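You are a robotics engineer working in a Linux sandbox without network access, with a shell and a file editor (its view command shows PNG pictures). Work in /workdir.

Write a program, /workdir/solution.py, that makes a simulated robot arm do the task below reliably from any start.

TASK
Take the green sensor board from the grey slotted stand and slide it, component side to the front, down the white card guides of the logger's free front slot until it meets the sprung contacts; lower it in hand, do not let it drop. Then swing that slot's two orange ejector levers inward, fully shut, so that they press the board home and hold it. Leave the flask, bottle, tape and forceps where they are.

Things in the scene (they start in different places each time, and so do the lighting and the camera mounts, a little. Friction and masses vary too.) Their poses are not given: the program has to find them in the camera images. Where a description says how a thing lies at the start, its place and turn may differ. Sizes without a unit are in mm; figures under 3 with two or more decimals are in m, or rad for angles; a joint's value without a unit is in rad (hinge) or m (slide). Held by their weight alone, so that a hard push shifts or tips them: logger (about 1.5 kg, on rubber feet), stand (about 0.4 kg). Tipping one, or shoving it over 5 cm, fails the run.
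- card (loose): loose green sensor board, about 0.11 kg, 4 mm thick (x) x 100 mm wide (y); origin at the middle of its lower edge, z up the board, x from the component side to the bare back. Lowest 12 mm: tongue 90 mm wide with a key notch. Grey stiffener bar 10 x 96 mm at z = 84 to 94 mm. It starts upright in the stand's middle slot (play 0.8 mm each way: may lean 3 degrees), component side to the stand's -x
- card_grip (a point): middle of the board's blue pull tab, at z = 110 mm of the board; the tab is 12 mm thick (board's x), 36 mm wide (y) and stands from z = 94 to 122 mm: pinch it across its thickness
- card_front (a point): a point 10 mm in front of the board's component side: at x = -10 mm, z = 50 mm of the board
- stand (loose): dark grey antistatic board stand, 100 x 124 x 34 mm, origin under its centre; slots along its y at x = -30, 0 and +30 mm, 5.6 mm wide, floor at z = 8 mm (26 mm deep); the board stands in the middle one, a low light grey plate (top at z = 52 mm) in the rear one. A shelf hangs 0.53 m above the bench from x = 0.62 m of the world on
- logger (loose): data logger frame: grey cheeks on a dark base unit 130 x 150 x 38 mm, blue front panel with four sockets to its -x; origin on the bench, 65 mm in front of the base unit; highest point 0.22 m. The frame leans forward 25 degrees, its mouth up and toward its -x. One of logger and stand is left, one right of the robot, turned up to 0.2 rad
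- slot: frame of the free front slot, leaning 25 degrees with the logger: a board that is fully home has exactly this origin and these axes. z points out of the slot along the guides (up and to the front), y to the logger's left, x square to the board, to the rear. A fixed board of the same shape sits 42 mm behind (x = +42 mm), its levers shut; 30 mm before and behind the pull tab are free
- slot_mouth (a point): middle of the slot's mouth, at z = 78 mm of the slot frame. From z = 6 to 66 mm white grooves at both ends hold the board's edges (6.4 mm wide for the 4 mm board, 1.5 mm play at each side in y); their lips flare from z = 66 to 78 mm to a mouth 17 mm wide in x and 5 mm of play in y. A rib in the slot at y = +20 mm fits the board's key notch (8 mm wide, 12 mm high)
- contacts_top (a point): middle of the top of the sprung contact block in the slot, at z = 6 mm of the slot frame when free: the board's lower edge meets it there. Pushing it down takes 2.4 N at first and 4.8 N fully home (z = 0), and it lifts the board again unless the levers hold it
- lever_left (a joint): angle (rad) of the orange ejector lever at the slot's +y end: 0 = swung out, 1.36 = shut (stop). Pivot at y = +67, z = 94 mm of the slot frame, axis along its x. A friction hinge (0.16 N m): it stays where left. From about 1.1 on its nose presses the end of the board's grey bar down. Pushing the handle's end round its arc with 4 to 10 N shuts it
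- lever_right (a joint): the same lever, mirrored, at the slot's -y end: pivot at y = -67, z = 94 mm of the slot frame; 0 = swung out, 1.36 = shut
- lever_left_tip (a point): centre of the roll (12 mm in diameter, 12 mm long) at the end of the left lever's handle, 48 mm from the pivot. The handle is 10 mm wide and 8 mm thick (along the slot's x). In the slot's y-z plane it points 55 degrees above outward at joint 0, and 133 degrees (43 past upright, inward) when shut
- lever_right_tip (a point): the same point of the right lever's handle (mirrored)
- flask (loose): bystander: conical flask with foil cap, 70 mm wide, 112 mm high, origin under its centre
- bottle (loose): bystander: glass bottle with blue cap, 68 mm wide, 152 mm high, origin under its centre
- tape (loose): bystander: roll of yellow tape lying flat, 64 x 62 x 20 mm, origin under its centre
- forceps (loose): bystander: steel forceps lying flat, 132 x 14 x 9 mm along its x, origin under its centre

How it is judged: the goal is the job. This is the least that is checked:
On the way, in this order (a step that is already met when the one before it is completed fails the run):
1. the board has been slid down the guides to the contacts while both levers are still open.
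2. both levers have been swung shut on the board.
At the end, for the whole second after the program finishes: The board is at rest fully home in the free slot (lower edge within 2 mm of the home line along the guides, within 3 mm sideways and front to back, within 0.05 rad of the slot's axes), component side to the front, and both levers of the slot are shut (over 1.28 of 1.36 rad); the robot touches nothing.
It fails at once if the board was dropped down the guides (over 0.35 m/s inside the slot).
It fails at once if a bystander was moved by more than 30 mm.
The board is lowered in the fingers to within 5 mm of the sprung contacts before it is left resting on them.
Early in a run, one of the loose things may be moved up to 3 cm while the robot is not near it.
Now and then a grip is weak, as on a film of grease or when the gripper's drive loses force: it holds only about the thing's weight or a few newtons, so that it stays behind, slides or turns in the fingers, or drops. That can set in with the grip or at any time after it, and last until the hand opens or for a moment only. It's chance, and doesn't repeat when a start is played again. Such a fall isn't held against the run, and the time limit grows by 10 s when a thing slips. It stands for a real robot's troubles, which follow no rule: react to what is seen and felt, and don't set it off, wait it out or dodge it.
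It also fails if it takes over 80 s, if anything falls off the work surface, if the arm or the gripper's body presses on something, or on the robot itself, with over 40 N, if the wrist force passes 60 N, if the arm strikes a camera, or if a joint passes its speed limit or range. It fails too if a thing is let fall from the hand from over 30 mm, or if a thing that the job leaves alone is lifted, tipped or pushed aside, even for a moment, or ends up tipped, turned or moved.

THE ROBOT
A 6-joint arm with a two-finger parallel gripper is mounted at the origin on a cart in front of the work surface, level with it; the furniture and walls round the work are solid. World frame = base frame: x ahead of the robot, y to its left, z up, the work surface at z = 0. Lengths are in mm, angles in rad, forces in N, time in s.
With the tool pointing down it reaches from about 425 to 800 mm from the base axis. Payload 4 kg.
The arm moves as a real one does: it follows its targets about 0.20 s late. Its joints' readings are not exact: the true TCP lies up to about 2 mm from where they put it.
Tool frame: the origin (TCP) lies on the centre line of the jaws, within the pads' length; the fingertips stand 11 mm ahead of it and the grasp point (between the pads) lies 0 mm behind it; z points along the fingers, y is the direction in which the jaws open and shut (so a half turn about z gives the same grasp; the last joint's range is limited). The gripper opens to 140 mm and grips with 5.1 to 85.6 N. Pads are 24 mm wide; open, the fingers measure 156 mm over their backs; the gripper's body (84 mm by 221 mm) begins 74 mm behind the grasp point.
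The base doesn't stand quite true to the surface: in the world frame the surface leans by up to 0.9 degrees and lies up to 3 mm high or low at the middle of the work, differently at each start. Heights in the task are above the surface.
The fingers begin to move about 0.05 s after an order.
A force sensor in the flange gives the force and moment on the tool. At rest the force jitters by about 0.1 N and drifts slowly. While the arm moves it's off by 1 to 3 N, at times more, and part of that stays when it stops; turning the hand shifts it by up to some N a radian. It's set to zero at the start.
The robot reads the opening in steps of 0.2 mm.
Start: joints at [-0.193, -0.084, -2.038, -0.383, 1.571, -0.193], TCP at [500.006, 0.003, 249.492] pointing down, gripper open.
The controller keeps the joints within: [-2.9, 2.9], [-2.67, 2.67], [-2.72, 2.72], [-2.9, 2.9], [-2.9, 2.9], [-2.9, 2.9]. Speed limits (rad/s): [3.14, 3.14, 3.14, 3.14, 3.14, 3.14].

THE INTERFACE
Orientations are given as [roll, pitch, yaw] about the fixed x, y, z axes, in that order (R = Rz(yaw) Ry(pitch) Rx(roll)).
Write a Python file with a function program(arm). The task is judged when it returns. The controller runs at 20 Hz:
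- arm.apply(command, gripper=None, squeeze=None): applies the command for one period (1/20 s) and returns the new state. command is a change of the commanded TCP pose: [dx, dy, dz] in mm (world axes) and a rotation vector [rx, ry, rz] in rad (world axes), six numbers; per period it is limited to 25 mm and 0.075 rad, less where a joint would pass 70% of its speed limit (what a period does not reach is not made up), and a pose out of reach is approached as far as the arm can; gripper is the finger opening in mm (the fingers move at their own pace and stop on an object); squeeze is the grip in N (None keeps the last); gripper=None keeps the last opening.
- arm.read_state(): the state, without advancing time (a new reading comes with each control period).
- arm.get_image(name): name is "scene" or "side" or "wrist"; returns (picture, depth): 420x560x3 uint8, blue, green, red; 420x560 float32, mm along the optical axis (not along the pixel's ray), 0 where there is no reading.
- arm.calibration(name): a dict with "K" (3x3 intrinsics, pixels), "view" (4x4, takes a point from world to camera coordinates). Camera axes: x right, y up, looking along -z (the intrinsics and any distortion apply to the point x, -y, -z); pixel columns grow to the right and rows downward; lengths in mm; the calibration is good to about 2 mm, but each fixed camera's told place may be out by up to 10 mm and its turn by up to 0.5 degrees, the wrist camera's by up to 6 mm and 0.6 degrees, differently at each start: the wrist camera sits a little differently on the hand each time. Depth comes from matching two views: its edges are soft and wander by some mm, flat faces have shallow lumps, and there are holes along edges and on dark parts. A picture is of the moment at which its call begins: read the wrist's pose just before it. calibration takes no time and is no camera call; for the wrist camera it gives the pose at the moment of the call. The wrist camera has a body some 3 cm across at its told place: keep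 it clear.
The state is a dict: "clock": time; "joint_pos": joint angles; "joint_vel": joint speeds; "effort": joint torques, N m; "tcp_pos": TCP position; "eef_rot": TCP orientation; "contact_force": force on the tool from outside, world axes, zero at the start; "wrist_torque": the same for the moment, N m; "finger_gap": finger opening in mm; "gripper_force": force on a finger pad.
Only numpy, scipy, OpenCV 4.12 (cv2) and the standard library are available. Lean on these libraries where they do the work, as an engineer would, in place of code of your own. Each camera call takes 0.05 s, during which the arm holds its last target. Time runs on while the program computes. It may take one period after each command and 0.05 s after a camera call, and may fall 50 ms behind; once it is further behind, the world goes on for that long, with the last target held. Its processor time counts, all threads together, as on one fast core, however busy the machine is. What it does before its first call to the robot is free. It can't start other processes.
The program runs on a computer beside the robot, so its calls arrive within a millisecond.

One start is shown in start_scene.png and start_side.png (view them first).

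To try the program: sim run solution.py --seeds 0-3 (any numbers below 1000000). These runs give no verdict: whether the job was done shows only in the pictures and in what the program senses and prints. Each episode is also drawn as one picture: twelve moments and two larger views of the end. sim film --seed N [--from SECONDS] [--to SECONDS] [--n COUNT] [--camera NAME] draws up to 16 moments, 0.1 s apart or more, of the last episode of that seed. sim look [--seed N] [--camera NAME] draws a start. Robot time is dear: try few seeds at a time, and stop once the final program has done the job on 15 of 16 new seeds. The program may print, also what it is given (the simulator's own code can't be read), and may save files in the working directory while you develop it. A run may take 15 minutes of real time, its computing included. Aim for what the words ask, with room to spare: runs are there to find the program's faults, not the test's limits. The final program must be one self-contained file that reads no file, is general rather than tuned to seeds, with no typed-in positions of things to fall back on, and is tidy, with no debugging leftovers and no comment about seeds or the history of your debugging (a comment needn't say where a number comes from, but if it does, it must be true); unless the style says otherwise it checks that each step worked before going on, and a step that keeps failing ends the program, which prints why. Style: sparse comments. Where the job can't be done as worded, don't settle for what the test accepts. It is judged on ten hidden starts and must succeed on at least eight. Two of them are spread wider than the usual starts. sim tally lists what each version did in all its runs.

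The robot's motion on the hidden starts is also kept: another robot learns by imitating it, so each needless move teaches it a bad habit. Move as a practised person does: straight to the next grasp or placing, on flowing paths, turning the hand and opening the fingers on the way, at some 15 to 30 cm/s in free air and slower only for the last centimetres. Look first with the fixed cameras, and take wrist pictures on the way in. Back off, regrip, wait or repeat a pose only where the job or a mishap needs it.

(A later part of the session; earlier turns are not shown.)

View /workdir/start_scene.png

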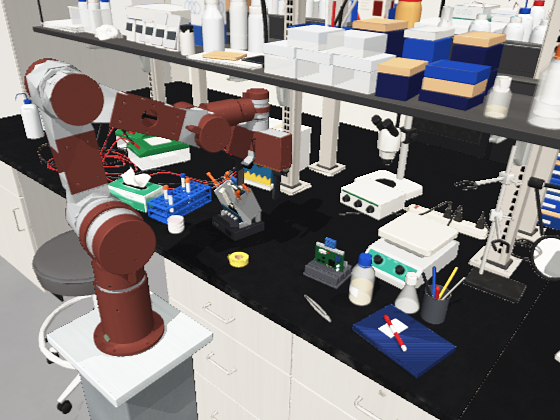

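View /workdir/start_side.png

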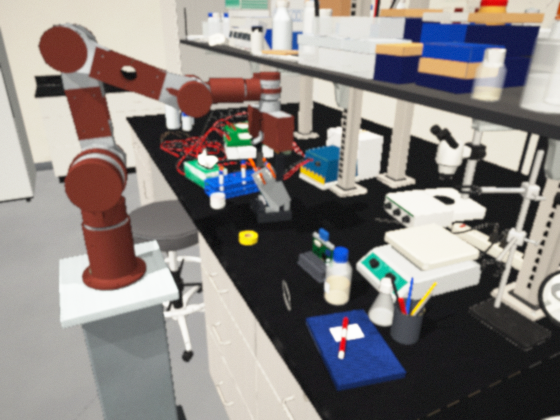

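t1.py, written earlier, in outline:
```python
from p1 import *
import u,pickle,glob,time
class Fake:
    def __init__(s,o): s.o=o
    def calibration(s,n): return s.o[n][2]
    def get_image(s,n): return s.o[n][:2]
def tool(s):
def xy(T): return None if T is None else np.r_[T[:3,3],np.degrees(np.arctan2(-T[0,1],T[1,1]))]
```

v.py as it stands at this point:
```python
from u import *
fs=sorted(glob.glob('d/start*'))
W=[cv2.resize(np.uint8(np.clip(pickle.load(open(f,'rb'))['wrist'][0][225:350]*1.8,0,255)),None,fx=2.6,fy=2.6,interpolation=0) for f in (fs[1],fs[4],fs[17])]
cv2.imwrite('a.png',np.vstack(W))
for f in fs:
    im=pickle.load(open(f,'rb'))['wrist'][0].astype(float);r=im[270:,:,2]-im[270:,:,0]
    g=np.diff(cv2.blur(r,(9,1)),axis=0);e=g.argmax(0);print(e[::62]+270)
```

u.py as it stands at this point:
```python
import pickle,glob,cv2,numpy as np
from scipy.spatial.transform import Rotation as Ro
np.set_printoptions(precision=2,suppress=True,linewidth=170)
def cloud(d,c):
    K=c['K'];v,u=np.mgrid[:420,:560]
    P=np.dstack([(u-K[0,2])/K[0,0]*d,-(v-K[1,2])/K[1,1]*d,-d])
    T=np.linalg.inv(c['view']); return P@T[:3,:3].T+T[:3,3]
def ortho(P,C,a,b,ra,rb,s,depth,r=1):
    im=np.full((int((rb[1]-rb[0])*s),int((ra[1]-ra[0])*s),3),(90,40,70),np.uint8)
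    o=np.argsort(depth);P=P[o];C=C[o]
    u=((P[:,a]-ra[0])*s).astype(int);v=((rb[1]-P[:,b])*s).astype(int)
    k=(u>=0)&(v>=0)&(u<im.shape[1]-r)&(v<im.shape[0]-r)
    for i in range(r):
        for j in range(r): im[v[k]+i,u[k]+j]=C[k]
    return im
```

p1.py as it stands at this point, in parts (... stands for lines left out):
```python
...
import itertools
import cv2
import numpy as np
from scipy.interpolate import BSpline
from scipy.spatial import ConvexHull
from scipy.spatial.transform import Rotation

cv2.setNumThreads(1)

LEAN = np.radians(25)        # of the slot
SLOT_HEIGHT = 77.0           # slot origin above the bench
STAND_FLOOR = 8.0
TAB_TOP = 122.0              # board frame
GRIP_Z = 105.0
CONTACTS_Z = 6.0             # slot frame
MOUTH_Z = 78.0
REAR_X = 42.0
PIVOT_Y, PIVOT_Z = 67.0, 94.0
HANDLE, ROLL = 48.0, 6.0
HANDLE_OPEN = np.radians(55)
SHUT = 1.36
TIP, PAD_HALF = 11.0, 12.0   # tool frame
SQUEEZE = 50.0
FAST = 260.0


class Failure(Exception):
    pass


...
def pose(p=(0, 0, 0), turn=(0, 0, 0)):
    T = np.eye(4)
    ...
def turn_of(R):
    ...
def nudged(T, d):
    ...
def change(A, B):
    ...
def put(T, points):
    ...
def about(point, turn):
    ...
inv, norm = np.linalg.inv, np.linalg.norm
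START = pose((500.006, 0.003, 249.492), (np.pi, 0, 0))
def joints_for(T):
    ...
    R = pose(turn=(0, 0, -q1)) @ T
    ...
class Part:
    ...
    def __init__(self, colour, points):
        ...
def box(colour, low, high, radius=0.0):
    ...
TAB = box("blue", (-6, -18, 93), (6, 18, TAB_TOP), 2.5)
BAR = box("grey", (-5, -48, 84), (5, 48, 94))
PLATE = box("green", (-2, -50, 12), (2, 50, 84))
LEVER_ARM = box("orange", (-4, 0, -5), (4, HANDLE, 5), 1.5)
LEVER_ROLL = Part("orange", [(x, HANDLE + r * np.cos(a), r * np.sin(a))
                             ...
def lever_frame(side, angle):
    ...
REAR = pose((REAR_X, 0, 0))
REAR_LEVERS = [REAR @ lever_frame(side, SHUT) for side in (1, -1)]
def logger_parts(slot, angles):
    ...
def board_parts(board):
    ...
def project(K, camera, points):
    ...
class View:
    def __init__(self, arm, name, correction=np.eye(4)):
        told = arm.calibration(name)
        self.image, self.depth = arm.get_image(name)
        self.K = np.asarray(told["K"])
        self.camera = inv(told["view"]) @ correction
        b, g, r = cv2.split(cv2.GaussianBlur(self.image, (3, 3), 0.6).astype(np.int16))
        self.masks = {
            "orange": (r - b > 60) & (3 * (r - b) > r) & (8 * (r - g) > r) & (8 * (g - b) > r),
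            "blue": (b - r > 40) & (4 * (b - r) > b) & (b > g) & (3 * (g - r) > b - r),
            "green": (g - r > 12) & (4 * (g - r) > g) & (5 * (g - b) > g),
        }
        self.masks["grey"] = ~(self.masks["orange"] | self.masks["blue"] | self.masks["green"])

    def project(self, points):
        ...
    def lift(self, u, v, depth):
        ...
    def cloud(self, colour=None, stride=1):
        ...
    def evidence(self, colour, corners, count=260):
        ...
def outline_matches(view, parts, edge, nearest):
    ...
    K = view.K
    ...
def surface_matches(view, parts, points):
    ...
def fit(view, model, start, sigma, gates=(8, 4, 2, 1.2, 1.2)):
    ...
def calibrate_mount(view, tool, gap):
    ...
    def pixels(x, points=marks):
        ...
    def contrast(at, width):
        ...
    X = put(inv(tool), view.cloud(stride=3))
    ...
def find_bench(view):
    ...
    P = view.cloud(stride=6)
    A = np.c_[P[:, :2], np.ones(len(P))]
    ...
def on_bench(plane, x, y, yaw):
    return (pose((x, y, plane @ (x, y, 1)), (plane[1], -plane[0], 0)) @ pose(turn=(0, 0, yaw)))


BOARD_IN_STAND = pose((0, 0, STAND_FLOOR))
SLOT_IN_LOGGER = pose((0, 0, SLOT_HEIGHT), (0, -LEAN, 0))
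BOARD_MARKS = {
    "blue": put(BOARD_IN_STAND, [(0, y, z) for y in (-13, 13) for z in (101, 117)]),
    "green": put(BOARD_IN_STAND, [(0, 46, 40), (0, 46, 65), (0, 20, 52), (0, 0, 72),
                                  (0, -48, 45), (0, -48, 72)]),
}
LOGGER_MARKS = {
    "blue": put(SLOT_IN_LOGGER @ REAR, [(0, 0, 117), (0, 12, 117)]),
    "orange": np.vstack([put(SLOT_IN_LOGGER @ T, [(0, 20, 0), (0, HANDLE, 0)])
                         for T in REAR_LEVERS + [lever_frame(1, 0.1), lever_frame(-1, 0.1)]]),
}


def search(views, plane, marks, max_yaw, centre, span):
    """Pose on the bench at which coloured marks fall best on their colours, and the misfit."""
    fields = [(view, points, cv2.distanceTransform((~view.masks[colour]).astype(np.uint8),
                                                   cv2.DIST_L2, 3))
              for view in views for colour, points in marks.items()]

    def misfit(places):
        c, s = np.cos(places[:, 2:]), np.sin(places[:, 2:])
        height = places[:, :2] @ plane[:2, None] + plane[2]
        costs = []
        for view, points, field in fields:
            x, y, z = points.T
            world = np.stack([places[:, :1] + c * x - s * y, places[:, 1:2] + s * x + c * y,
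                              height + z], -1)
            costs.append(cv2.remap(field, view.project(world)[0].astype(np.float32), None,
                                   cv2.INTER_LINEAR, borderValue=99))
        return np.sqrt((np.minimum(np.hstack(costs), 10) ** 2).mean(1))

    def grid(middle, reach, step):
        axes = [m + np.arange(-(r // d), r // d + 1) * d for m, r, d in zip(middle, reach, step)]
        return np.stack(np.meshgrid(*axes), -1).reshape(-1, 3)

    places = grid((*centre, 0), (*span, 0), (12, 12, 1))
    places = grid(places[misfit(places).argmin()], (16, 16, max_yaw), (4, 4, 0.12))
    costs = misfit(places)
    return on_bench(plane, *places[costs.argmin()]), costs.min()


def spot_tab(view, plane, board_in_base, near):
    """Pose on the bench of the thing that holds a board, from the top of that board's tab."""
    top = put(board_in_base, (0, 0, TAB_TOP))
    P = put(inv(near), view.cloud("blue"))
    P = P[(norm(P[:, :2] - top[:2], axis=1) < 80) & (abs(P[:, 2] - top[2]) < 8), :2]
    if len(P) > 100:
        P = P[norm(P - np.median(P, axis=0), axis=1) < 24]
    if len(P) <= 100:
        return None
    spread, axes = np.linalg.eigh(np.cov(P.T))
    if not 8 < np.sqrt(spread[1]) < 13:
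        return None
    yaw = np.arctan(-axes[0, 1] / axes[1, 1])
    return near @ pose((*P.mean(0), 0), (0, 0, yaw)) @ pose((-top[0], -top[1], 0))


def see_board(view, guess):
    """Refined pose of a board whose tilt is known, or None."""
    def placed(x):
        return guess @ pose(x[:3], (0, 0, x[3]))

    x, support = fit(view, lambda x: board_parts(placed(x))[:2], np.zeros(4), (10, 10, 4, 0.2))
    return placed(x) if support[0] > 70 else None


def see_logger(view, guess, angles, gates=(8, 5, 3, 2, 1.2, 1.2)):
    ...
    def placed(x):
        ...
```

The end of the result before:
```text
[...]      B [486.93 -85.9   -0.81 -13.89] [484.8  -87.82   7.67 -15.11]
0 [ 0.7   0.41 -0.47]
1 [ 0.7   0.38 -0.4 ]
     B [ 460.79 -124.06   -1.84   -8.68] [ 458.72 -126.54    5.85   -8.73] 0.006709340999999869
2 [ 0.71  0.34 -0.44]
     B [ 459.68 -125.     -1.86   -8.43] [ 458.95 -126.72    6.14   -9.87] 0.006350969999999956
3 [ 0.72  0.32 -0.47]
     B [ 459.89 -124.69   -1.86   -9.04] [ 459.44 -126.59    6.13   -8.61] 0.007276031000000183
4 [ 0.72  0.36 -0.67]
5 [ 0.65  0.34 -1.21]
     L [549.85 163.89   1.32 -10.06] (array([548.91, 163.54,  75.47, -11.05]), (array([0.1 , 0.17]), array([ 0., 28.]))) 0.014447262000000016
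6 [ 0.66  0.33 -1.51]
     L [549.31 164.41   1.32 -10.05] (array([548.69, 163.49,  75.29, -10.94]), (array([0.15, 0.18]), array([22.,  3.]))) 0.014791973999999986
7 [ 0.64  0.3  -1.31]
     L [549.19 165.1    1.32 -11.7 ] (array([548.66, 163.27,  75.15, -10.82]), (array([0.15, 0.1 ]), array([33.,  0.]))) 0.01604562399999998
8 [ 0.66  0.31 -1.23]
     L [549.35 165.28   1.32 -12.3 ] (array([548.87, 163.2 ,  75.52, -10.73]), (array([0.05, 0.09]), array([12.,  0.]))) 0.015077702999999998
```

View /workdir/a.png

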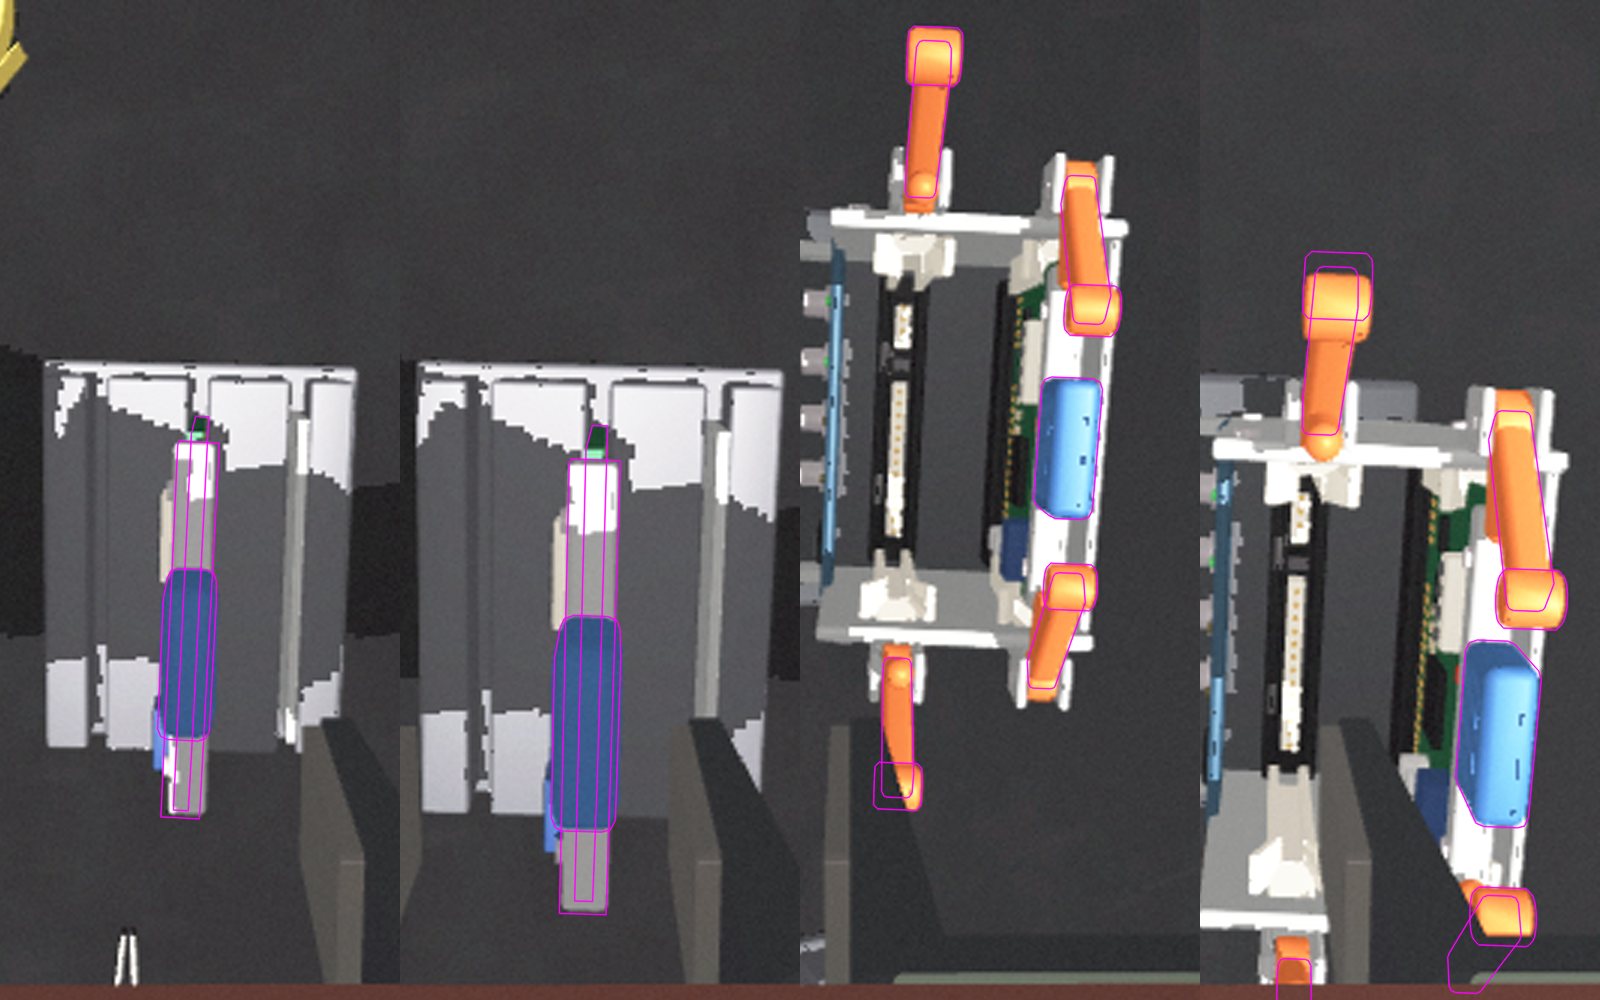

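```bash
cd /workdir; cat > v.py <<'E'
from t1 import *
fs=sorted(glob.glob('d/start*'));rows=[]
for i in (3,9,14,16):
    a=Fake(pickle.load(open(fs[i],'rb')));r=[]
    for n in ('scene','side'):
        v=View(a,n);m=np.dstack([v.masks[c] for c in ('blue','green','orange')]).astype(np.uint8)*255
        r+=[cv2.resize(x[150:290,170:370],None,fx=2.3,fy=2.3,interpolation=0) for x in (v.image,m)]
    rows.append(np.hstack(r))
cv2.imwrite('a.png',np.vstack(rows))
E
python3 v.py
```

View /workdir/a.png

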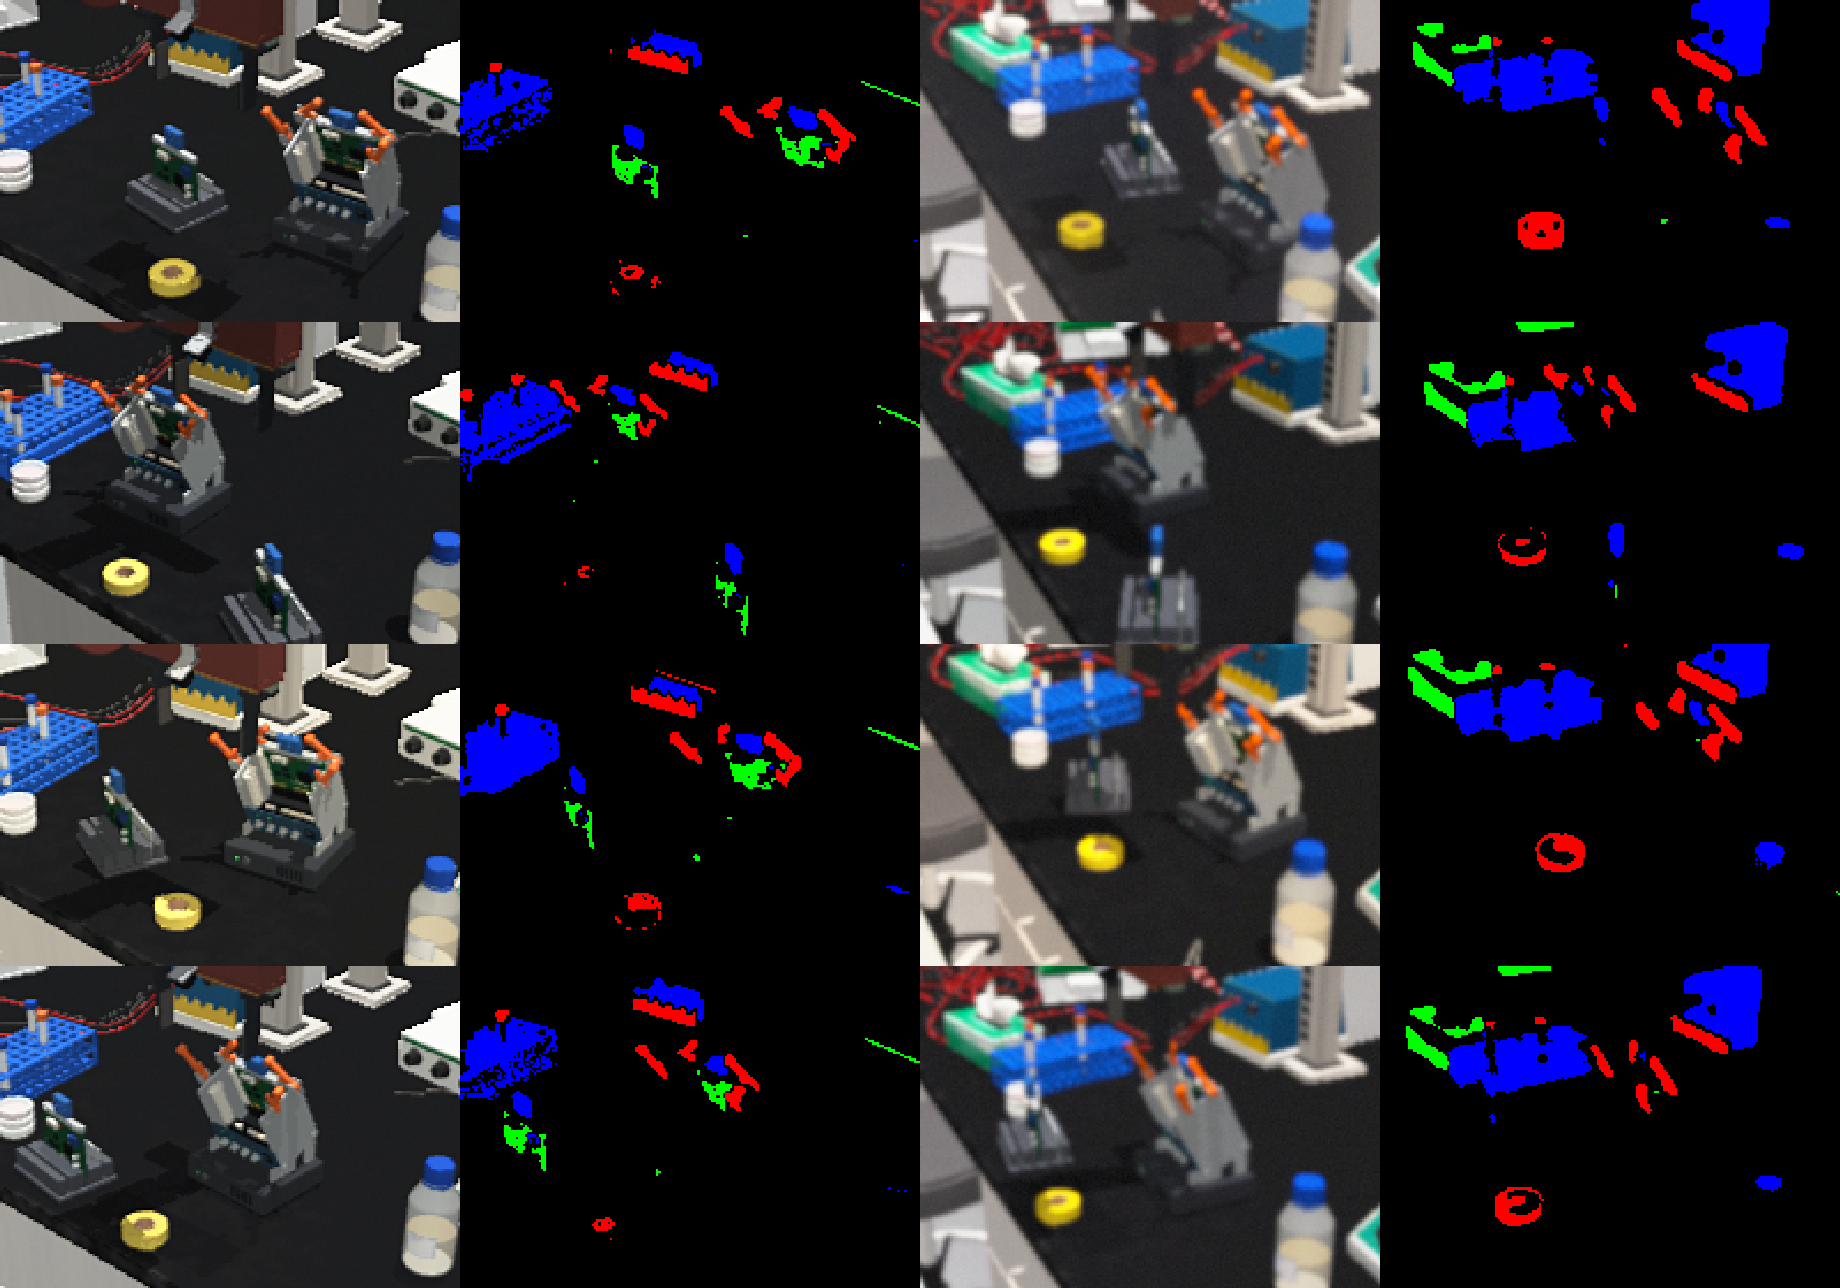

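```bash
cd /workdir; python3 - <<'E'
s=open('p1.py').read()
s=s.replace("SLOT_HEIGHT = 77.0 ","SLOT_HEIGHT = 75.3 ")
s=s.replace("(3 * (g - r) > b - r)","(8 * (g - r) > 3 * (b - r))")
s=s.replace("""(0, -48, 45), (0, -48, 72)]),
""","""(0, -48, 45), (0, -48, 72)]),
    "solid": np.array([(-40, y, 34) for y in (-45, 0, 45)] + [(0, -58, 25), (30, -58, 25)]),
""")
s=s.replace("""lever_frame(-1, 0.1)]]),
""","""lever_frame(-1, 0.1)]]),
    "solid": put(SLOT_IN_LOGGER, [(20, -60, 20), (20, -60, 60)]),
""")
a=s.index("def search(");b=s.index("    def grid(")
s=s[:a]+'''def search(views, plane, marks, max_yaw, centre, span):
    """Pose on the bench at which the marks best meet their colours and depths, and the misfit."""
    fields = []
    for view, kinds in views:
        for kind in kinds:
            field = view.depth if kind == "solid" else cv2.distanceTransform(
                (~view.masks[kind]).astype(np.uint8), cv2.DIST_L2, 3)
            fields.append((view, kind, field))

    def misfit(places):
        c, s = np.cos(places[:, 2:]), np.sin(places[:, 2:])
        height = places[:, :2] @ plane[:2, None] + plane[2]
        costs = []
        for view, kind, field in fields:
            x, y, z = marks[kind].T
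            pixels, depth = view.project(np.stack(
                [places[:, :1] + c * x - s * y, places[:, 1:2] + s * x + c * y, height + z], -1))
            cost = cv2.remap(field, pixels.astype(np.float32), None, cv2.INTER_NEAREST,
                             borderValue=99)
            if kind == "solid":
                cost = np.where(cost > 0, abs(cost - depth) / 10, 3)
            costs.append(cost)
        return np.sqrt((np.minimum(np.hstack(costs), 10) ** 2).mean(1))

'''+s[b:]
s=s.replace("def spot_tab(view, plane, ","def spot_tab(view, ")
a=s.index("def see_board(")
s=s[:a]+'''def see_board(view, near):
    """Pose of the board as it would stand upright in the stand, or None."""
    base = spot_tab(view, BOARD_IN_STAND, near @ inv(BOARD_IN_STAND))
    if base is None:
        return None

    def placed(x):
        return base @ BOARD_IN_STAND @ pose(x[:3], (0, 0, x[3]))

    x, support = fit(view, lambda x: board_parts(placed(x))[:2], np.zeros(4), (10, 10, 4, 0.2))
    if support[0] < 70:
        return None
    board = placed(x)
    P = put(inv(board), view.cloud("grey", 2))
    top = P[(abs(P - (0, 0, 26)) < (62, 45, 5)).all(1), 0]
    if len(top) > 200:
        front, back = np.percentile(top, (1, 99))
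        if 94 < back - front < 104:
            board = board @ pose(((front + back) / 2, 0, 0))
    return board


def see_held(view, tool, held):
    """The board's pose in the tool frame, free to slide and turn between the pads, or None."""
    pinch = inv(held)[:3, 3]

    def placed(x):
        return held @ pose((0, x[0], x[1])) @ about(pinch, (x[2], 0, 0))

    x, support = fit(view, lambda x: board_parts(tool @ placed(x)), np.zeros(3), (5, 8, 0.1))
    DBG("held", x, support)
    return placed(x) if support[0] > 20 else None


def lever_angle(view, slot, side):
    """The angle at which a front lever's roll meets orange at the right depth, or None."""
    angles = np.arange(-0.1, SHUT + 0.15, 0.01)
    a = HANDLE_OPEN + angles
    rolls = np.c_[0 * a, side * (PIVOT_Y + HANDLE * np.cos(a)), PIVOT_Z + HANDLE * np.sin(a)]
    P = put(inv(slot), view.cloud("orange"))
    P = P[(abs(P[:, 0]) < 5) & (side * P[:, 1] > 0)]
    gaps = norm(P[:, None, 1:] - rolls[:, 1:], axis=2) - ROLL
    votes = np.exp(-gaps ** 2 / 2).sum(0) - 2 * (gaps < -2).sum(0)
    return angles[votes.argmax()] if votes.max() > 25 else None


def see_logger(view, near, tracking):
    """Slot pose and the two lever angles (None where hidden), or None."""
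    guess = near
    if not tracking:
        base = spot_tab(view, SLOT_IN_LOGGER @ REAR, near @ inv(SLOT_IN_LOGGER))
        if base is None:
            return None
        guess = base @ SLOT_IN_LOGGER
    middle = put(guess, (25, 0, 115))

    def placed(x):
        return pose(x[:3]) @ about(middle, (0, 0, x[3])) @ guess

    x, support = fit(view, lambda x: logger_parts(placed(x), (0, 0))[:5], np.zeros(4),
                     (10, 10, 5, 0.1), (8, 4, 2))
    if support[0] < 50 or support[1:].sum() < 40:
        return None
    angles = [lever_angle(view, placed(x), side) for side in (1, -1)]
    x, support = fit(view, lambda x: logger_parts(placed(x), x[4:]),
                     (*x, *(a or 0 for a in angles)), (10, 10, 5, 0.1, 0.05, 0.05), (3, 1.5, 1.2))
    return placed(x), [None if a is None else b for a, b in zip(angles, x[4:])]
'''
open('p1.py','w').write(s)
E
cat > p2.py <<'E'


# ---------------------------------------------------------------- motion

class Hand:
    """Keeps the commanded pose and moves it along smooth paths."""

    def __init__(self, arm):
        self.arm = arm
        self.target = START.copy()
        self.opening = None
        self.correction = np.eye(4)
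        self.looked = 0.0
        self.sense(arm.read_state())
        self.mount = inv(np.asarray(arm.calibration("wrist")["view"]) @ self.tool)

    def sense(self, state):
        self.clock, self.gap = state["clock"], state["finger_gap"]
        self.grip = state["gripper_force"]
        self.force = np.array(state["contact_force"])
        self.tool = pose(state["tcp_pos"], Rotation.from_euler("xyz", state["eef_rot"]).as_rotvec())

    def look(self):
        view = View(self.arm, "wrist", self.correction)
        view.tool = view.camera @ inv(self.mount)
        self.sense(self.arm.read_state())
        self.looked = self.clock
        return view

    def calibrate(self):
        view = self.look()
        mount = calibrate_mount(view, view.tool, self.gap)
        self.correction, self.mount = inv(self.mount) @ mount, mount
        view.camera = view.tool @ mount
        return view

    def step(self, goal=None):
        d = np.zeros(6) if goal is None else change(self.target, goal)
        d /= max(1, norm(d[:3]) / 24.5, norm(d[3:]) / 0.074)
        d /= max(1, abs(joints_for(nudged(self.target, d)) - joints_for(self.target)).max() / 0.1)
        self.target = nudged(self.target, d)
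        self.sense(self.arm.apply(d, gripper=self.opening, squeeze=SQUEEZE))

    def wait(self, done, limit):
        end = self.clock + limit
        while not done() and self.clock < end:
            self.step()

    def lag(self):
        return norm(self.tool[:3, 3] - self.target[:3, 3])

    def travel(self, route, speeds, watch=None, enter=0.0, leave=0.0):
        """Follow a spline through the control poses route(), which may change on the way.

        speeds holds a limit for the start and for each control pose. watch(progress) runs
        every period and may end the move by returning True, in which case this returns False.
        """
        origin = self.target

        def controls():
            return np.array([np.zeros(6)] + [change(origin, T) for T in route()])

        C = controls()
        degree = min(2, len(C) - 1)
        knots = np.r_[[0] * degree, np.linspace(0, 1, len(C) - degree + 1), [1] * degree]
        basis = BSpline(knots, np.eye(len(C)), degree)
        u = np.linspace(0, 1, 160)
        run = np.diff(basis(u) @ C, axis=0)
        ds = np.maximum(norm(run[:, :3], axis=1), 200 * norm(run[:, 3:], axis=1)) + 1e-6
        bend = norm(np.diff(run[:, :3] / ds[:, None], axis=0), axis=1) / ds[1:]
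        v = basis(u) @ np.array(speeds, float)
        v[1:-1] = np.minimum(v[1:-1], np.sqrt(ACCELERATION / (bend + 1e-9)))
        v[0], v[-1] = enter, leave
        for i in range(len(ds)):
            v[i + 1] = min(v[i + 1], np.sqrt(v[i] ** 2 + 2 * ACCELERATION * ds[i]))
        for i in reversed(range(len(ds))):
            v[i] = min(v[i], np.sqrt(v[i + 1] ** 2 + 2 * ACCELERATION * ds[i]))
        times = np.r_[0, np.cumsum(2 * ds / (v[1:] + v[:-1]))]
        t, last = 0.0, self.clock - PERIOD
        while True:
            t, last = t + min(self.clock - last, 2 * PERIOD), self.clock
            wanted = controls()
            C += 0.3 * (wanted - C)
            progress = np.interp(t, times, u)
            self.step(nudged(origin, basis(progress) @ C))
            if watch and watch(progress):
                return False
            left = change(self.target, nudged(origin, wanted[-1]))
            if t >= times[-1] and norm(left[:3]) < 0.3 and norm(left[3:]) < 0.004:
                return True


# ---------------------------------------------------------------- the job

def hand_over(side, y, z):
    """Tool pose in a board or slot frame: jaws across the board, camera toward side * y."""
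    return pose((0, y, z), (0, 0, side * np.pi / 2)) @ pose(turn=(np.pi, 0, 0))


def pushing_point(angle):
    """TCP y and z in the slot frame at which the fingers' edge touches the left lever."""
    a = HANDLE_OPEN + angle
    below = np.interp(angle, (0, 0.45, 0.8, SHUT), (6.5, 5.5, 6.0, 4.0))
    beside = max(ROLL, (5 - below * np.cos(a)) / np.sin(a))
    return np.array([PIVOT_Y + HANDLE * np.cos(a) + beside + PAD_HALF,
                     PIVOT_Z + HANDLE * np.sin(a) - below + TIP])


class Job:
    def __init__(self, arm):
        self.arm = arm
        self.hand = Hand(arm)
        self.levers = {1: 0.0, -1: 0.0}
        self.slot_seen = False

    def survey(self):
        wrist = self.hand.calibrate()
        self.bench = find_bench(wrist)
        scene = View(self.arm, "scene")
        stand, misfit = search([(scene, BOARD_MARKS)], self.bench, BOARD_MARKS, 1.1, *REACH)
        DBG("stand", stand[:3, 3], misfit)
        if misfit > 5:
            raise Failure("the board and its stand were not found")
        views = [(scene, LOGGER_MARKS), (View(self.arm, "side"), ("orange", "solid"))]
        logger, misfit = search(views, self.bench, LOGGER_MARKS, 0.4, *REACH)
        DBG("logger", logger[:3, 3], misfit)
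        if misfit > 5.5:
            raise Failure("the logger was not found")
        self.board, self.slot = stand @ BOARD_IN_STAND, logger @ SLOT_IN_LOGGER
        self.update_board(wrist)
        self.side = 1 if logger[1, 3] > stand[1, 3] else -1
        if abs(joints_for(self.board @ hand_over(self.side, 0, GRIP_Z))[5]) > 2.75:
            self.side = -self.side

    def update_board(self, view):
        board = see_board(view, self.board)
        DBG("board", XY(board))
        if board is not None:
            self.board = board
        return board is not None

    def update_logger(self, view):
        found = see_logger(view, self.slot, self.slot_seen)
        DBG("slot", found and XY(found[0]), found and found[1])
        if found is None:
            return {}
        self.slot, self.slot_seen = found[0], True
        seen = {side: a for side, a in zip((1, -1), found[1]) if a is not None}
        self.levers.update(seen)
        return seen

    def pick(self):
        hand = self.hand
        hand.opening = 44
        sightings = []

        def route():
            return [self.board @ hand_over(self.side, 0, z) for z in (235, GRIP_Z + 45, GRIP_Z)]

        def watch(_):
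            height = (inv(self.board) @ hand.tool)[2, 3]
            if hand.clock - hand.looked > 0.38 and height > GRIP_Z + 35:
                sightings.append(self.update_board(hand.look()))

        hand.travel(route, (FAST, FAST, 150, 50), watch)
        hand.wait(lambda: hand.lag() < 2.5, 0.6)
        hand.opening = 0
        hand.wait(lambda: hand.gap < 13.5 and hand.grip > 0.6 * SQUEEZE, 0.8)
        self.held = inv(hand_over(self.side, 0, GRIP_Z))
        self.update_held(hand.look())

    def update_held(self, view):
        held = see_held(view, view.tool, self.held)
        if held is not None:
            self.held = held

    def carry(self):
        hand = self.hand
        start = hand.target @ self.held
        across = (inv(self.slot) @ start)[1, 3]
        half_turn = change(start, self.slot)[3:] * 0.6

        def route():
            over = self.slot @ pose((0, np.clip(across, -200, 200), CLEAR_Z)) @ inv(self.held)
            lifted = start @ pose((0, 0, 65)) @ inv(self.held)
            return [lifted, over] + [self.slot @ pose((0, 0, z)) @ inv(self.held)
                                     for z in (CLEAR_Z + 8, CLEAR_Z - 35, MOUTH_Z + 12)]

        def route():
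            out = np.clip(across, -200, 200)
            boards = [start @ pose((0, 0, 40)), start @ pose((0, 0, 75))] + [
                self.slot @ pose(p) for p in ((0, out, CLEAR_Z), (0, 0.3 * out, CLEAR_Z),
                                              (0, 0, CLEAR_Z), (0, 0, MOUTH_Z + 35), (0, 0, MOUTH_Z + 10))]
            return [T @ inv(self.held) for T in boards]

        def watch(progress):
            if hand.clock - hand.looked > 0.28:
                view = hand.look()
                self.update_held(view)
                if progress > 0.4:
                    self.update_logger(view)

        hand.travel(route, (80, 150, FAST, FAST, FAST, 150, 90, 50), watch, leave=50)

    def insert(self):
        hand = self.hand
        z = (inv(self.slot) @ hand.target @ self.held)[2, 3]
        give = np.zeros(2)
        free = [hand.force]
        while True:
            depth = (inv(self.slot) @ hand.tool @ self.held)[2, 3]
            if depth > MOUTH_Z + 2:
                free.append(hand.force)
            force = (hand.force - np.median(free, axis=0)) @ self.slot[:3, :3]
            give += 0.08 * (force[:2] - np.clip(force[:2], -1.2, 1.2))
            DBG("ins", z, depth, force, give)
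            if force[2] > 7 or depth < CONTACTS_Z + 2 and force[2] > 2 or depth < 3:
                break
            z -= PERIOD * np.interp(z, (6, 22, 50, 60), (14, 80, 80, 50))
            hand.step(self.slot @ pose((*give, z)) @ inv(self.held))
        hand.opening = 26
        hand.step(self.slot @ pose((*give, depth)) @ inv(self.held))
        self.update_logger(hand.look())
        hand.wait(lambda: hand.gap > 18, 0.6)

    def at_lever(self, lever, y, z):
        return self.slot @ hand_over(self.side, lever * y, z)

    def shut(self, lever):
        hand = self.hand
        here = (inv(self.slot) @ hand.target)[:3, 3]
        angle = max(self.levers[lever] - 0.08, -0.08)
        y, z = pushing_point(angle)
        top = PIVOT_Z + HANDLE + ROLL + TIP + 6
        y0 = lever * here[1]
        points = [(y0 * 1.1, top), (y0 + 40, top), (y - 10, top), (y + 12, top), (y + 12, z), (y, z)]

        def watch(_):
            if (inv(self.slot) @ hand.tool)[2, 3] > TAB_TOP + CONTACTS_Z + TIP + 4:
                hand.opening = 0

        hand.travel(lambda: [self.at_lever(lever, *p) for p in points],
                    (150, FAST, FAST, FAST, 150, 100, 60), watch, leave=50)
        zero = hand.force
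        while angle < SHUT + 0.15:
            angle += PERIOD * np.interp(angle, (0.95, 1.28), (1.4, 0.3))
            hand.step(self.at_lever(lever, *pushing_point(angle)))
            force = (hand.force - zero) @ self.slot[:3, :3]
            p = (inv(self.slot) @ hand.tool)[:3, 3]
            DBG("lever", angle, pushing_point(angle), p, force)
            if norm(force) > 14:
                break

    def withdraw(self):
        hand = self.hand
        _, y, z = (inv(self.slot) @ hand.target)[:3, 3]
        hand.travel(lambda: [self.at_lever(1, 1.2 * y, z + 15), self.at_lever(1, 1.2 * y, z + 70)],
                    (150, FAST, FAST))
        return self.update_logger(hand.look())

    def run(self):
        self.survey()
        self.pick()
        self.carry()
        self.insert()
        self.shut(self.side)
        self.shut(-self.side)
        self.withdraw()


def program(arm):
    try:
        Job(arm).run()
    except Failure as failure:
        print("Stopped:", failure)
E
sed -i 's/^FAST = 260.0/FAST = 260.0\nACCELERATION = 700.0\nPERIOD = 0.05\nCLEAR_Z = 160.0\nREACH = (590, 0), (240, 380)/' p1.py
cat > rec.py <<'E'

import pickle as _p
_L=dict(st=[],im=[],dbg=[],cmd=[]);_A=[None]
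def DBG(*a): _L['dbg'].append((_A[0].read_state()['clock'],)+tuple(np.array(x) if isinstance(x,np.ndarray) else x for x in a))
def XY(T): return None if T is None else np.r_[T[:3,3],np.degrees(np.arctan2(-T[0,1],T[1,1]))]
class _R:
    def __init__(s,a): s.a=a
    def read_state(s): return s.a.read_state()
    def calibration(s,n): s.c=s.a.calibration(n);return s.c
    def get_image(s,n):
        st=s.a.read_state();r=s.a.get_image(n);_L['im'].append((n,r[0],r[1],s.c,st));return r
    def apply(s,c,gripper=None,squeeze=None):
        r=s.a.apply(c,gripper=gripper,squeeze=squeeze);_L['st'].append(r);_L['cmd'].append((c,gripper));return r
_prog=program
def program(arm):
    _A[0]=arm;key=int(abs(arm.calibration('scene')['view'][0][3])*1000);print('key',key)
    try: _prog(_R(arm))
    finally: _p.dump(_L,open('d/run_%d.pkl'%key,'wb'))
E
cat > show.py <<'E'
from u import *
import sys
L=pickle.load(open('d/run_%s.pkl'%sys.argv[1],'rb'))
for d in L['dbg']:
    if len(sys.argv)<3 or d[1] in sys.argv[2:]: print(*[round(float(x),2) if isinstance(x,float) else [a and round(float(a),2) for a in x] if isinstance(x,list) else x for x in d])
E
cat p1.py p2.py rec.py > dev.py
cat > t2.py <<'E'
from t1 import *
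for f in sorted(glob.glob('d/start*')):
    o=pickle.load(open(f,'rb'));a=Fake(o)
    pl=find_bench(View(a,'wrist'));sc=View(a,'scene')
    B,cb=search([(sc,BOARD_MARKS)],pl,BOARD_MARKS,1.1,*REACH);L,cl=search([(sc,LOGGER_MARKS),(View(a,'side'),('orange','solid'))],pl,LOGGER_MARKS,.4,*REACH)
    print(f,xy(B),'%.1f'%cb,xy(L),'%.1f'%cl)
log,sh=pickle.load(open('d/p2.pkl','rb'))
print(max(abs(joints_for(tool(l[2]))-l[2]['joint_pos']).max() for l in log))
E
python3 t2.py; ls -tr d; sim run dev.py --seeds 3; python3 show.py 360269
```

```text
d/start_348959.pkl [430.   -88.    -5.98  34.38] 0.7 [530.   148.    -8.34   6.88] 1.1
d/start_352218.pkl [498.   244.     3.62  13.75] 0.7 [ 534.   -196.     -0.54    0.  ] 0.9
d/start_354907.pkl [ 494.   -100.      7.99   -6.88] 0.3 [594.   212.     9.04  -6.88] 2.2
d/start_356177.pkl [538.   108.     1.26 -13.75] 0.7 [ 622.   -128.      1.99    6.88] 0.4
d/start_357645.pkl [ 394.   -172.      3.69   13.75] 0.2 [582.   224.     8.04  -6.88] 1.7
d/start_359020.pkl [470.   196.     2.56  20.63] 0.4 [554.   -96.    -1.8   -6.88] 0.4
d/start_359816.pkl [562.   172.     9.05  34.38] 0.6 [ 618.   -136.      8.2    -6.87] 0.9
d/start_360269.pkl [ 458.   -124.     -0.09   -6.87] 0.8 [526.   172.     3.97 -13.75] 1.0
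d/start_360444.pkl [446.   204.     1.24   0.  ] 0.4 [ 534.   -188.      1.45    6.88] 0.7
d/start_362065.pkl [ 418.   -160.      6.44  -27.5 ] 1.3 [550.   152.     1.51   0.  ] 1.6
d/start_363361.pkl [466.   180.     6.68  27.5 ] 0.9 [ 622.   -116.      7.68    0.  ] 0.3
d/start_366136.pkl [ 434.   -212.     -1.82  -13.75] 0.5 [566.   228.    -2.84  -6.88] 1.2
d/start_366415.pkl [ 526.   -200.     -2.62  -34.38] 0.8 [522.   208.     0.69  -6.88] 0.6
d/start_366855.pkl [466.   -36.     5.52  27.5 ] 1.1 [622.   120.     6.62  -0.  ] 2.2
d/start_367959.pkl [478.   164.     3.6  -20.63] 0.6 [642.   -36.     0.2   13.75] 1.3
d/start_369132.pkl [502.    48.     5.19  13.75] 0.4 [ 618.   -164.      2.56   -6.88] 0.4
d/start_373886.pkl [402.   192.     5.2  -13.75] 0.4 [566.   -36.     4.03  -6.88] 0.5
d/start_374944.pkl [438.   -96.     2.62  -6.88] 0.2 [530.    84.     2.13  -6.88] 1.9
d/start_375016.pkl [ 510.   -204.     -4.01   20.62] 1.1 [594.    12.    -2.14  -6.88] 1.2
d/start_375820.pkl [ 494.   -236.      0.47    6.87] 0.4 [550.   176.     7.34  -6.88] 0.8
d/start_383149.pkl [502.   -88.     0.38 -13.75] 0.3 [622.   160.    -1.61   0.  ] 2.2
2.3314683517128287e-15
start_366415.pkl
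start_360269.pkl
start_367959.pkl
start_359020.pkl
start_366136.pkl
p2.pkl
start_354907.pkl
start_356177.pkl
start_383149.pkl
start_369132.pkl
start_375016.pkl
start_366855.pkl
start_348959.pkl
start_373886.pkl
start_360444.pkl
start_357645.pkl
start_363361.pkl
start_375820.pkl
start_359816.pkl
start_362065.pkl
start_374944.pkl
start_352218.pkl
seed 3: ran (16.54 s, 0.09 s of it while the program computed)
  peaks (forces smoothed over 0.04 s; joint_speed as a share of its limit): {'wrist_N': 22.45, 'joint_speed': 0.53}
  printed:
    key 360269
seed 3 drawn, picture: /workdir/pics/film_24_3.png
1 run
0.1 stand [ 462.   -116.     -1.79] 0.57
0.15 logger [526.   176.     1.16] 0.74
0.15 board None
0.5 board [ 458.51 -125.99    5.82   -8.2 ]
0.95 board None
1.4 board [ 459.15 -126.46    5.99   -8.32]
1.85 board [ 459.44 -126.32    6.04   -7.69]
2.85 held [-0.08 -0.57 -0.  ] [191.   0.  16.]
3.2 held [-0.11 -0.06  0.  ] [190.   0.  20.]
3.55 held [ 0.    0.04 -0.  ] [190.   0.  13.]
3.9 held [-0.03  0.04  0.  ] [189.   0.  23.]
4.25 held [ 0.11 -0.09 -0.  ] [189.   0.  21.]
4.6 held [0.02 0.18 0.  ] [189.   0.  25.]
4.6 slot None None
4.95 held [ 0.02 -0.12  0.  ] [191.   0.  27.]
4.95 slot [548.69 163.48  75.12 -10.92] [None, 0.18]
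5.3 held [-0.19 -0.   -0.  ] [189.   0.  27.]
5.3 slot [548.56 163.28  75.23 -10.87] [0.14, None]
5.65 held [-0.01 -0.01 -0.  ] [189.   0.  15.]
5.65 slot [548.65 163.36  75.29 -10.88] [0.15, None]
5.9 ins 88.02 99.44 [0. 0. 0.] [0. 0.]
5.95 ins 85.52 96.04 [ 1.2  -0.33 -0.66] [0. 0.]
6.0 ins 83.02 93.34 [-0.03 -0.12 -0.09] [0. 0.]
6.05 ins 80.52 90.96 [ 0.82 -0.04  0.63] [0. 0.]
6.1 ins 78.02 88.51 [ 0.9  -0.2   0.16] [0. 0.]
6.15 ins 75.52 85.88 [ 0.31 -0.1   0.42] [0. 0.]
6.2 ins 73.02 83.17 [ 0.33 -0.59  0.18] [0. 0.]
6.25 ins 70.52 80.51 [0.11 0.   0.23] [0. 0.]
6.3 ins 68.02 77.87 [ 0.37 -0.12  0.04] [0. 0.]
6.35 ins 65.52 75.24 [-0.36  0.7  -0.51] [0. 0.]
6.4 ins 63.02 72.61 [ 0.07  0.48 -0.56] [0. 0.]
6.45 ins 60.52 69.96 [ 0.24 -0.16 -0.01] [0. 0.]
6.5 ins 58.02 67.31 [0.02 0.19 0.07] [0. 0.]
6.55 ins 55.22 64.68 [-0.37  0.11 -0.27] [0. 0.]
6.6 ins 52.01 62.22 [0.57 0.24 0.44] [0. 0.]
6.65 ins 48.31 59.75 [0.15 0.57 0.02] [0. 0.]
6.7 ins 44.31 57.04 [-0.02  0.37  0.15] [0. 0.]
6.75 ins 40.31 54.0 [0.61 0.57 0.12] [0. 0.]
6.8 ins 36.31 50.6 [-0.12 -0.17 -0.38] [0. 0.]
6.85 ins 32.31 46.94 [-0.38 -0.02 -0.36] [0. 0.]
6.9 ins 28.31 43.13 [ 0.04  0.11 -0.55] [0. 0.]
6.95 ins 24.31 39.22 [-0.22  0.12 -0.42] [0. 0.]
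7.0 ins 20.31 35.27 [ 0.53 -0.11 -0.01] [0. 0.]
7.05 ins 16.66 31.3 [ 0.56  0.09 -0.27] [0. 0.]
7.1 ins 13.76 27.32 [ 0.31  0.1  -0.57] [0. 0.]
7.15 ins 11.46 23.41 [ 0.44  0.4  -1.35] [0. 0.]
7.2 ins 9.63 19.74 [ 0.36  0.01 -0.5 ] [0. 0.]
7.25 ins 8.18 16.55 [ 0.36 -0.1  -0.62] [0. 0.]
7.3 ins 7.03 13.84 [-0.26 -0.05 -0.87] [0. 0.]
7.35 ins 6.12 11.69 [-0.21 -0.07 -0.49] [0. 0.]
7.4 ins 5.4 10.0 [-0.19  0.05 -0.6 ] [0. 0.]
7.45 ins 4.7 8.63 [-0.23  0.09 -0.21] [0. 0.]
7.5 ins 4.0 7.52 [ 0.43 -0.1  -0.58] [0. 0.]
7.55 ins 3.3 6.58 [ 0.17 -0.05 -0.74] [0. 0.]
7.6 ins 2.6 5.91 [-0.05 -0.46  2.13] [0. 0.]
7.7 slot [549.05 163.11  75.77 -10.74] [0.14, None]
9.3 lever 0.13 [107.17 141.36] [ -0.5  114.77 142.85] [ 0.53 -0.81  0.51]
9.35 lever 0.2 [104.14 142.96] [ -0.35 112.89 141.68] [-0.06 -0.34 -0.09]
9.4 lever 0.27 [101.02 144.35] [ -0.38 110.8  141.26] [ 0.44 -0.4   0.18]
9.45 lever 0.34 [ 97.81 145.52] [ -0.55 108.24 141.33] [ 0.02 -0.97  0.15]
9.5 lever 0.41 [ 94.54 146.45] [ -0.63 105.99 142.25] [ 1.49  1.75 -1.69]
9.55 lever 0.48 [ 91.23 147.05] [ -0.72 103.82 143.58] [ 0.64  2.53 -1.71]
9.6 lever 0.55 [ 87.89 147.27] [ -0.48 101.01 144.89] [ 0.02  2.81 -0.66]
9.65 lever 0.62 [ 84.53 147.25] [ -0.37  98.18 146.09] [-0.72  3.18 -0.19]
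9.7 lever 0.69 [ 81.17 147.  ] [ -0.23  95.25 147.04] [-1.17  3.52  1.87]
9.75 lever 0.76 [ 77.84 146.52] [ -0.02  92.23 147.77] [-1.02  4.35  3.38]
9.8 lever 0.83 [ 74.97 145.95] [  0.18  89.13 148.2 ] [-2.04  4.56  5.29]
9.85 lever 0.9 [ 72.18 145.36] [  0.38  85.92 148.36] [-1.8   3.98  5.48]
9.9 lever 0.97 [ 69.47 144.54] [  0.65  82.51 148.16] [-1.17  3.4   5.57]
9.95 lever 1.04 [ 66.98 143.55] [  0.82  79.19 147.73] [-0.57  3.3   5.26]
10.0 lever 1.09 [ 64.99 142.58] [  0.98  76.12 147.21] [-0.91  3.14  4.55]
10.05 lever 1.14 [ 63.4  141.67] [  1.11  73.19 146.48] [-1.09  3.24  5.11]
10.1 lever 1.18 [ 62.12 140.85] [  1.18  70.33 145.53] [-0.27  2.86  5.41]
10.15 lever 1.21 [ 61.1  140.11] [  1.28  67.86 144.75] [-0.86  1.6   6.07]
10.2 lever 1.24 [ 60.27 139.47] [  1.31  65.89 143.91] [-0.97  1.59  7.06]
10.25 lever 1.26 [ 59.61 138.92] [  1.41  64.27 143.09] [-1.01  1.14  7.51]
10.3 lever 1.28 [ 59.07 138.44] [  1.45  62.91 142.35] [-1.02  0.99  8.36]
10.35 lever 1.29 [ 58.63 138.03] [  1.49  61.7  141.63] [-1.43  1.08  8.26]
10.4 lever 1.31 [ 58.22 137.63] [  1.55  60.75 141.04] [-1.39  1.33  8.02]
10.45 lever 1.32 [ 57.82 137.21] [  1.59  59.94 140.49] [-1.77  0.97  8.82]
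10.5 lever 1.34 [ 57.42 136.79] [  1.61  59.29 140.  ] [-1.41  0.79  9.61]
10.55 lever 1.35 [ 57.04 136.36] [  1.65  58.7  139.54] [-1.44  0.82  9.2 ]
10.6 lever 1.37 [ 56.7 135.9] [  1.69  58.2  139.13] [-1.44  0.75  9.23]
10.65 lever 1.38 [ 56.39 135.4 ] [  1.74  57.72 138.71] [-1.79  0.49  8.76]
10.7 lever 1.4 [ 56.1 134.9] [  1.77  57.28 138.28] [-1.26  0.24  9.18]
10.75 lever 1.41 [ 55.83 134.38] [  1.83  56.86 137.83] [-1.16  0.14  8.96]
10.8 lever 1.43 [ 55.57 133.86] [  1.87  56.49 137.38] [-1.45  0.2   9.86]
10.85 lever 1.44 [ 55.33 133.33] [  1.93  56.14 136.91] [-1.27  0.2   9.83]
10.9 lever 1.46 [ 55.11 132.8 ] [  1.98  55.79 136.42] [-1.48 -0.26 10.06]
10.95 lever 1.47 [ 54.91 132.25] [  2.04  55.48 135.94] [-1.63  0.04 10.11]
11.0 lever 1.49 [ 54.73 131.7 ] [  2.07  55.16 135.41] [-0.95 -0.33 10.04]
11.05 lever 1.5 [ 54.57 131.15] [  2.21  55.03 135.06] [-2.01 -0.67 12.97]
11.1 lever 1.52 [ 54.42 130.58] [  2.32  55.17 134.83] [-2.19 -0.26 13.78]
12.75 lever 0.17 [105.68 142.18] [  -0.3  -116.    144.01] [ 0.56 -0.04  0.11]
12.8 lever 0.24 [102.6  143.68] [  -0.35 -114.01  142.59] [ 0.45 -0.19  0.34]
12.85 lever 0.31 [ 99.44 144.96] [  -0.34 -111.44  142.23] [ 0.17 -0.13 -0.45]
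12.9 lever 0.38 [ 96.2  146.01] [   0.13 -108.51  143.  ] [ 0.51  0.33 -0.08]
12.95 lever 0.45 [ 92.91 146.83] [   0.41 -105.33  143.8 ] [1.34 0.7  0.06]
13.0 lever 0.52 [ 89.58 147.19] [   0.33 -103.76  144.32] [ 0.11 -4.28  0.44]
13.05 lever 0.59 [ 86.22 147.29] [   0.73 -101.4   145.34] [-1.36 -6.92  5.44]
13.1 lever 0.66 [ 82.86 147.16] [  1.21 -98.16 146.57] [-2.4  -8.05  8.5 ]
13.15 lever 0.73 [ 79.51 146.79] [  1.41 -94.61 147.26] [-1.28 -6.64  7.4 ]
13.2 lever 0.8 [ 76.4  146.19] [  1.61 -90.87 147.9 ] [-1.4  -5.52  7.  ]
13.25 lever 0.87 [ 73.58 145.69] [  1.76 -87.14 148.24] [-1.18 -5.    6.14]
13.3 lever 0.94 [ 70.83 144.98] [  1.87 -83.75 148.19] [-0.68 -4.6   5.78]
13.35 lever 1.01 [ 68.16 144.05] [  1.89 -80.46 147.93] [ 0.37 -4.23  5.68]
13.4 lever 1.07 [ 65.93 143.06] [  1.87 -77.26 147.47] [ 0.37 -3.96  5.65]
13.45 lever 1.12 [ 64.15 142.12] [  1.63 -74.15 146.59] [ 1.17 -3.27  4.87]
13.5 lever 1.16 [ 62.73 141.25] [  1.29 -71.38 145.46] [ 1.84 -2.47  5.06]
13.55 lever 1.19 [ 61.58 140.47] [  1.27 -68.67 144.63] [ 1.06 -2.69  6.42]
13.6 lever 1.22 [ 60.67 139.78] [  1.26 -66.27 143.84] [ 1.21 -2.34  6.18]
13.65 lever 1.25 [ 59.92 139.19] [  1.21 -64.34 143.  ] [ 2.04 -1.39  7.03]
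13.7 lever 1.27 [ 59.33 138.67] [  1.17 -62.68 142.23] [ 1.68 -1.38  7.46]
13.75 lever 1.29 [ 58.84 138.23] [  1.14 -61.35 141.52] [ 1.39 -1.79  8.03]
13.8 lever 1.3 [ 58.42 137.83] [  1.09 -60.25 140.86] [ 1.48 -1.24  7.96]
13.85 lever 1.32 [ 58.01 137.42] [  1.09 -59.3  140.31] [ 1.72 -1.28  7.18]
13.9 lever 1.33 [ 57.62 137.  ] [  1.06 -58.58 139.77] [ 1.38 -0.7   7.21]
13.95 lever 1.35 [ 57.23 136.58] [  1.04 -57.9  139.31] [ 1.58 -0.24  7.45]
14.0 lever 1.36 [ 56.86 136.14] [  1.02 -57.34 138.84] [ 1.5  -0.26  7.62]
14.05 lever 1.38 [ 56.54 135.65] [  1.02 -56.8  138.42] [ 1.25 -0.09  7.8 ]
14.1 lever 1.39 [ 56.25 135.15] [  1.01 -56.28 138.  ] [ 1.18 -0.01  7.57]
14.15 lever 1.41 [ 55.96 134.64] [  0.99 -55.84 137.54] [ 1.12 -0.01  7.66]
14.2 lever 1.42 [ 55.7  134.12] [  0.97 -55.41 137.08] [1.24 0.37 7.24]
14.25 lever 1.44 [ 55.45 133.59] [  0.96 -55.02 136.61] [1.14 0.28 7.7 ]
14.3 lever 1.45 [ 55.22 133.06] [  1.03 -54.57 136.21] [1.1  0.29 8.48]
14.35 lever 1.47 [ 55.01 132.52] [  1.09 -54.13 135.81] [0.96 0.16 9.24]
14.4 lever 1.48 [ 54.82 131.98] [  1.23 -53.89 135.45] [-0.27 -0.91 12.17]
14.45 lever 1.5 [ 54.64 131.42] [  1.48 -53.7  135.22] [-2.14 -1.66 15.89]
15.15 slot [548.81 163.44  75.43 -11.12] [1.36, 1.36]
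```

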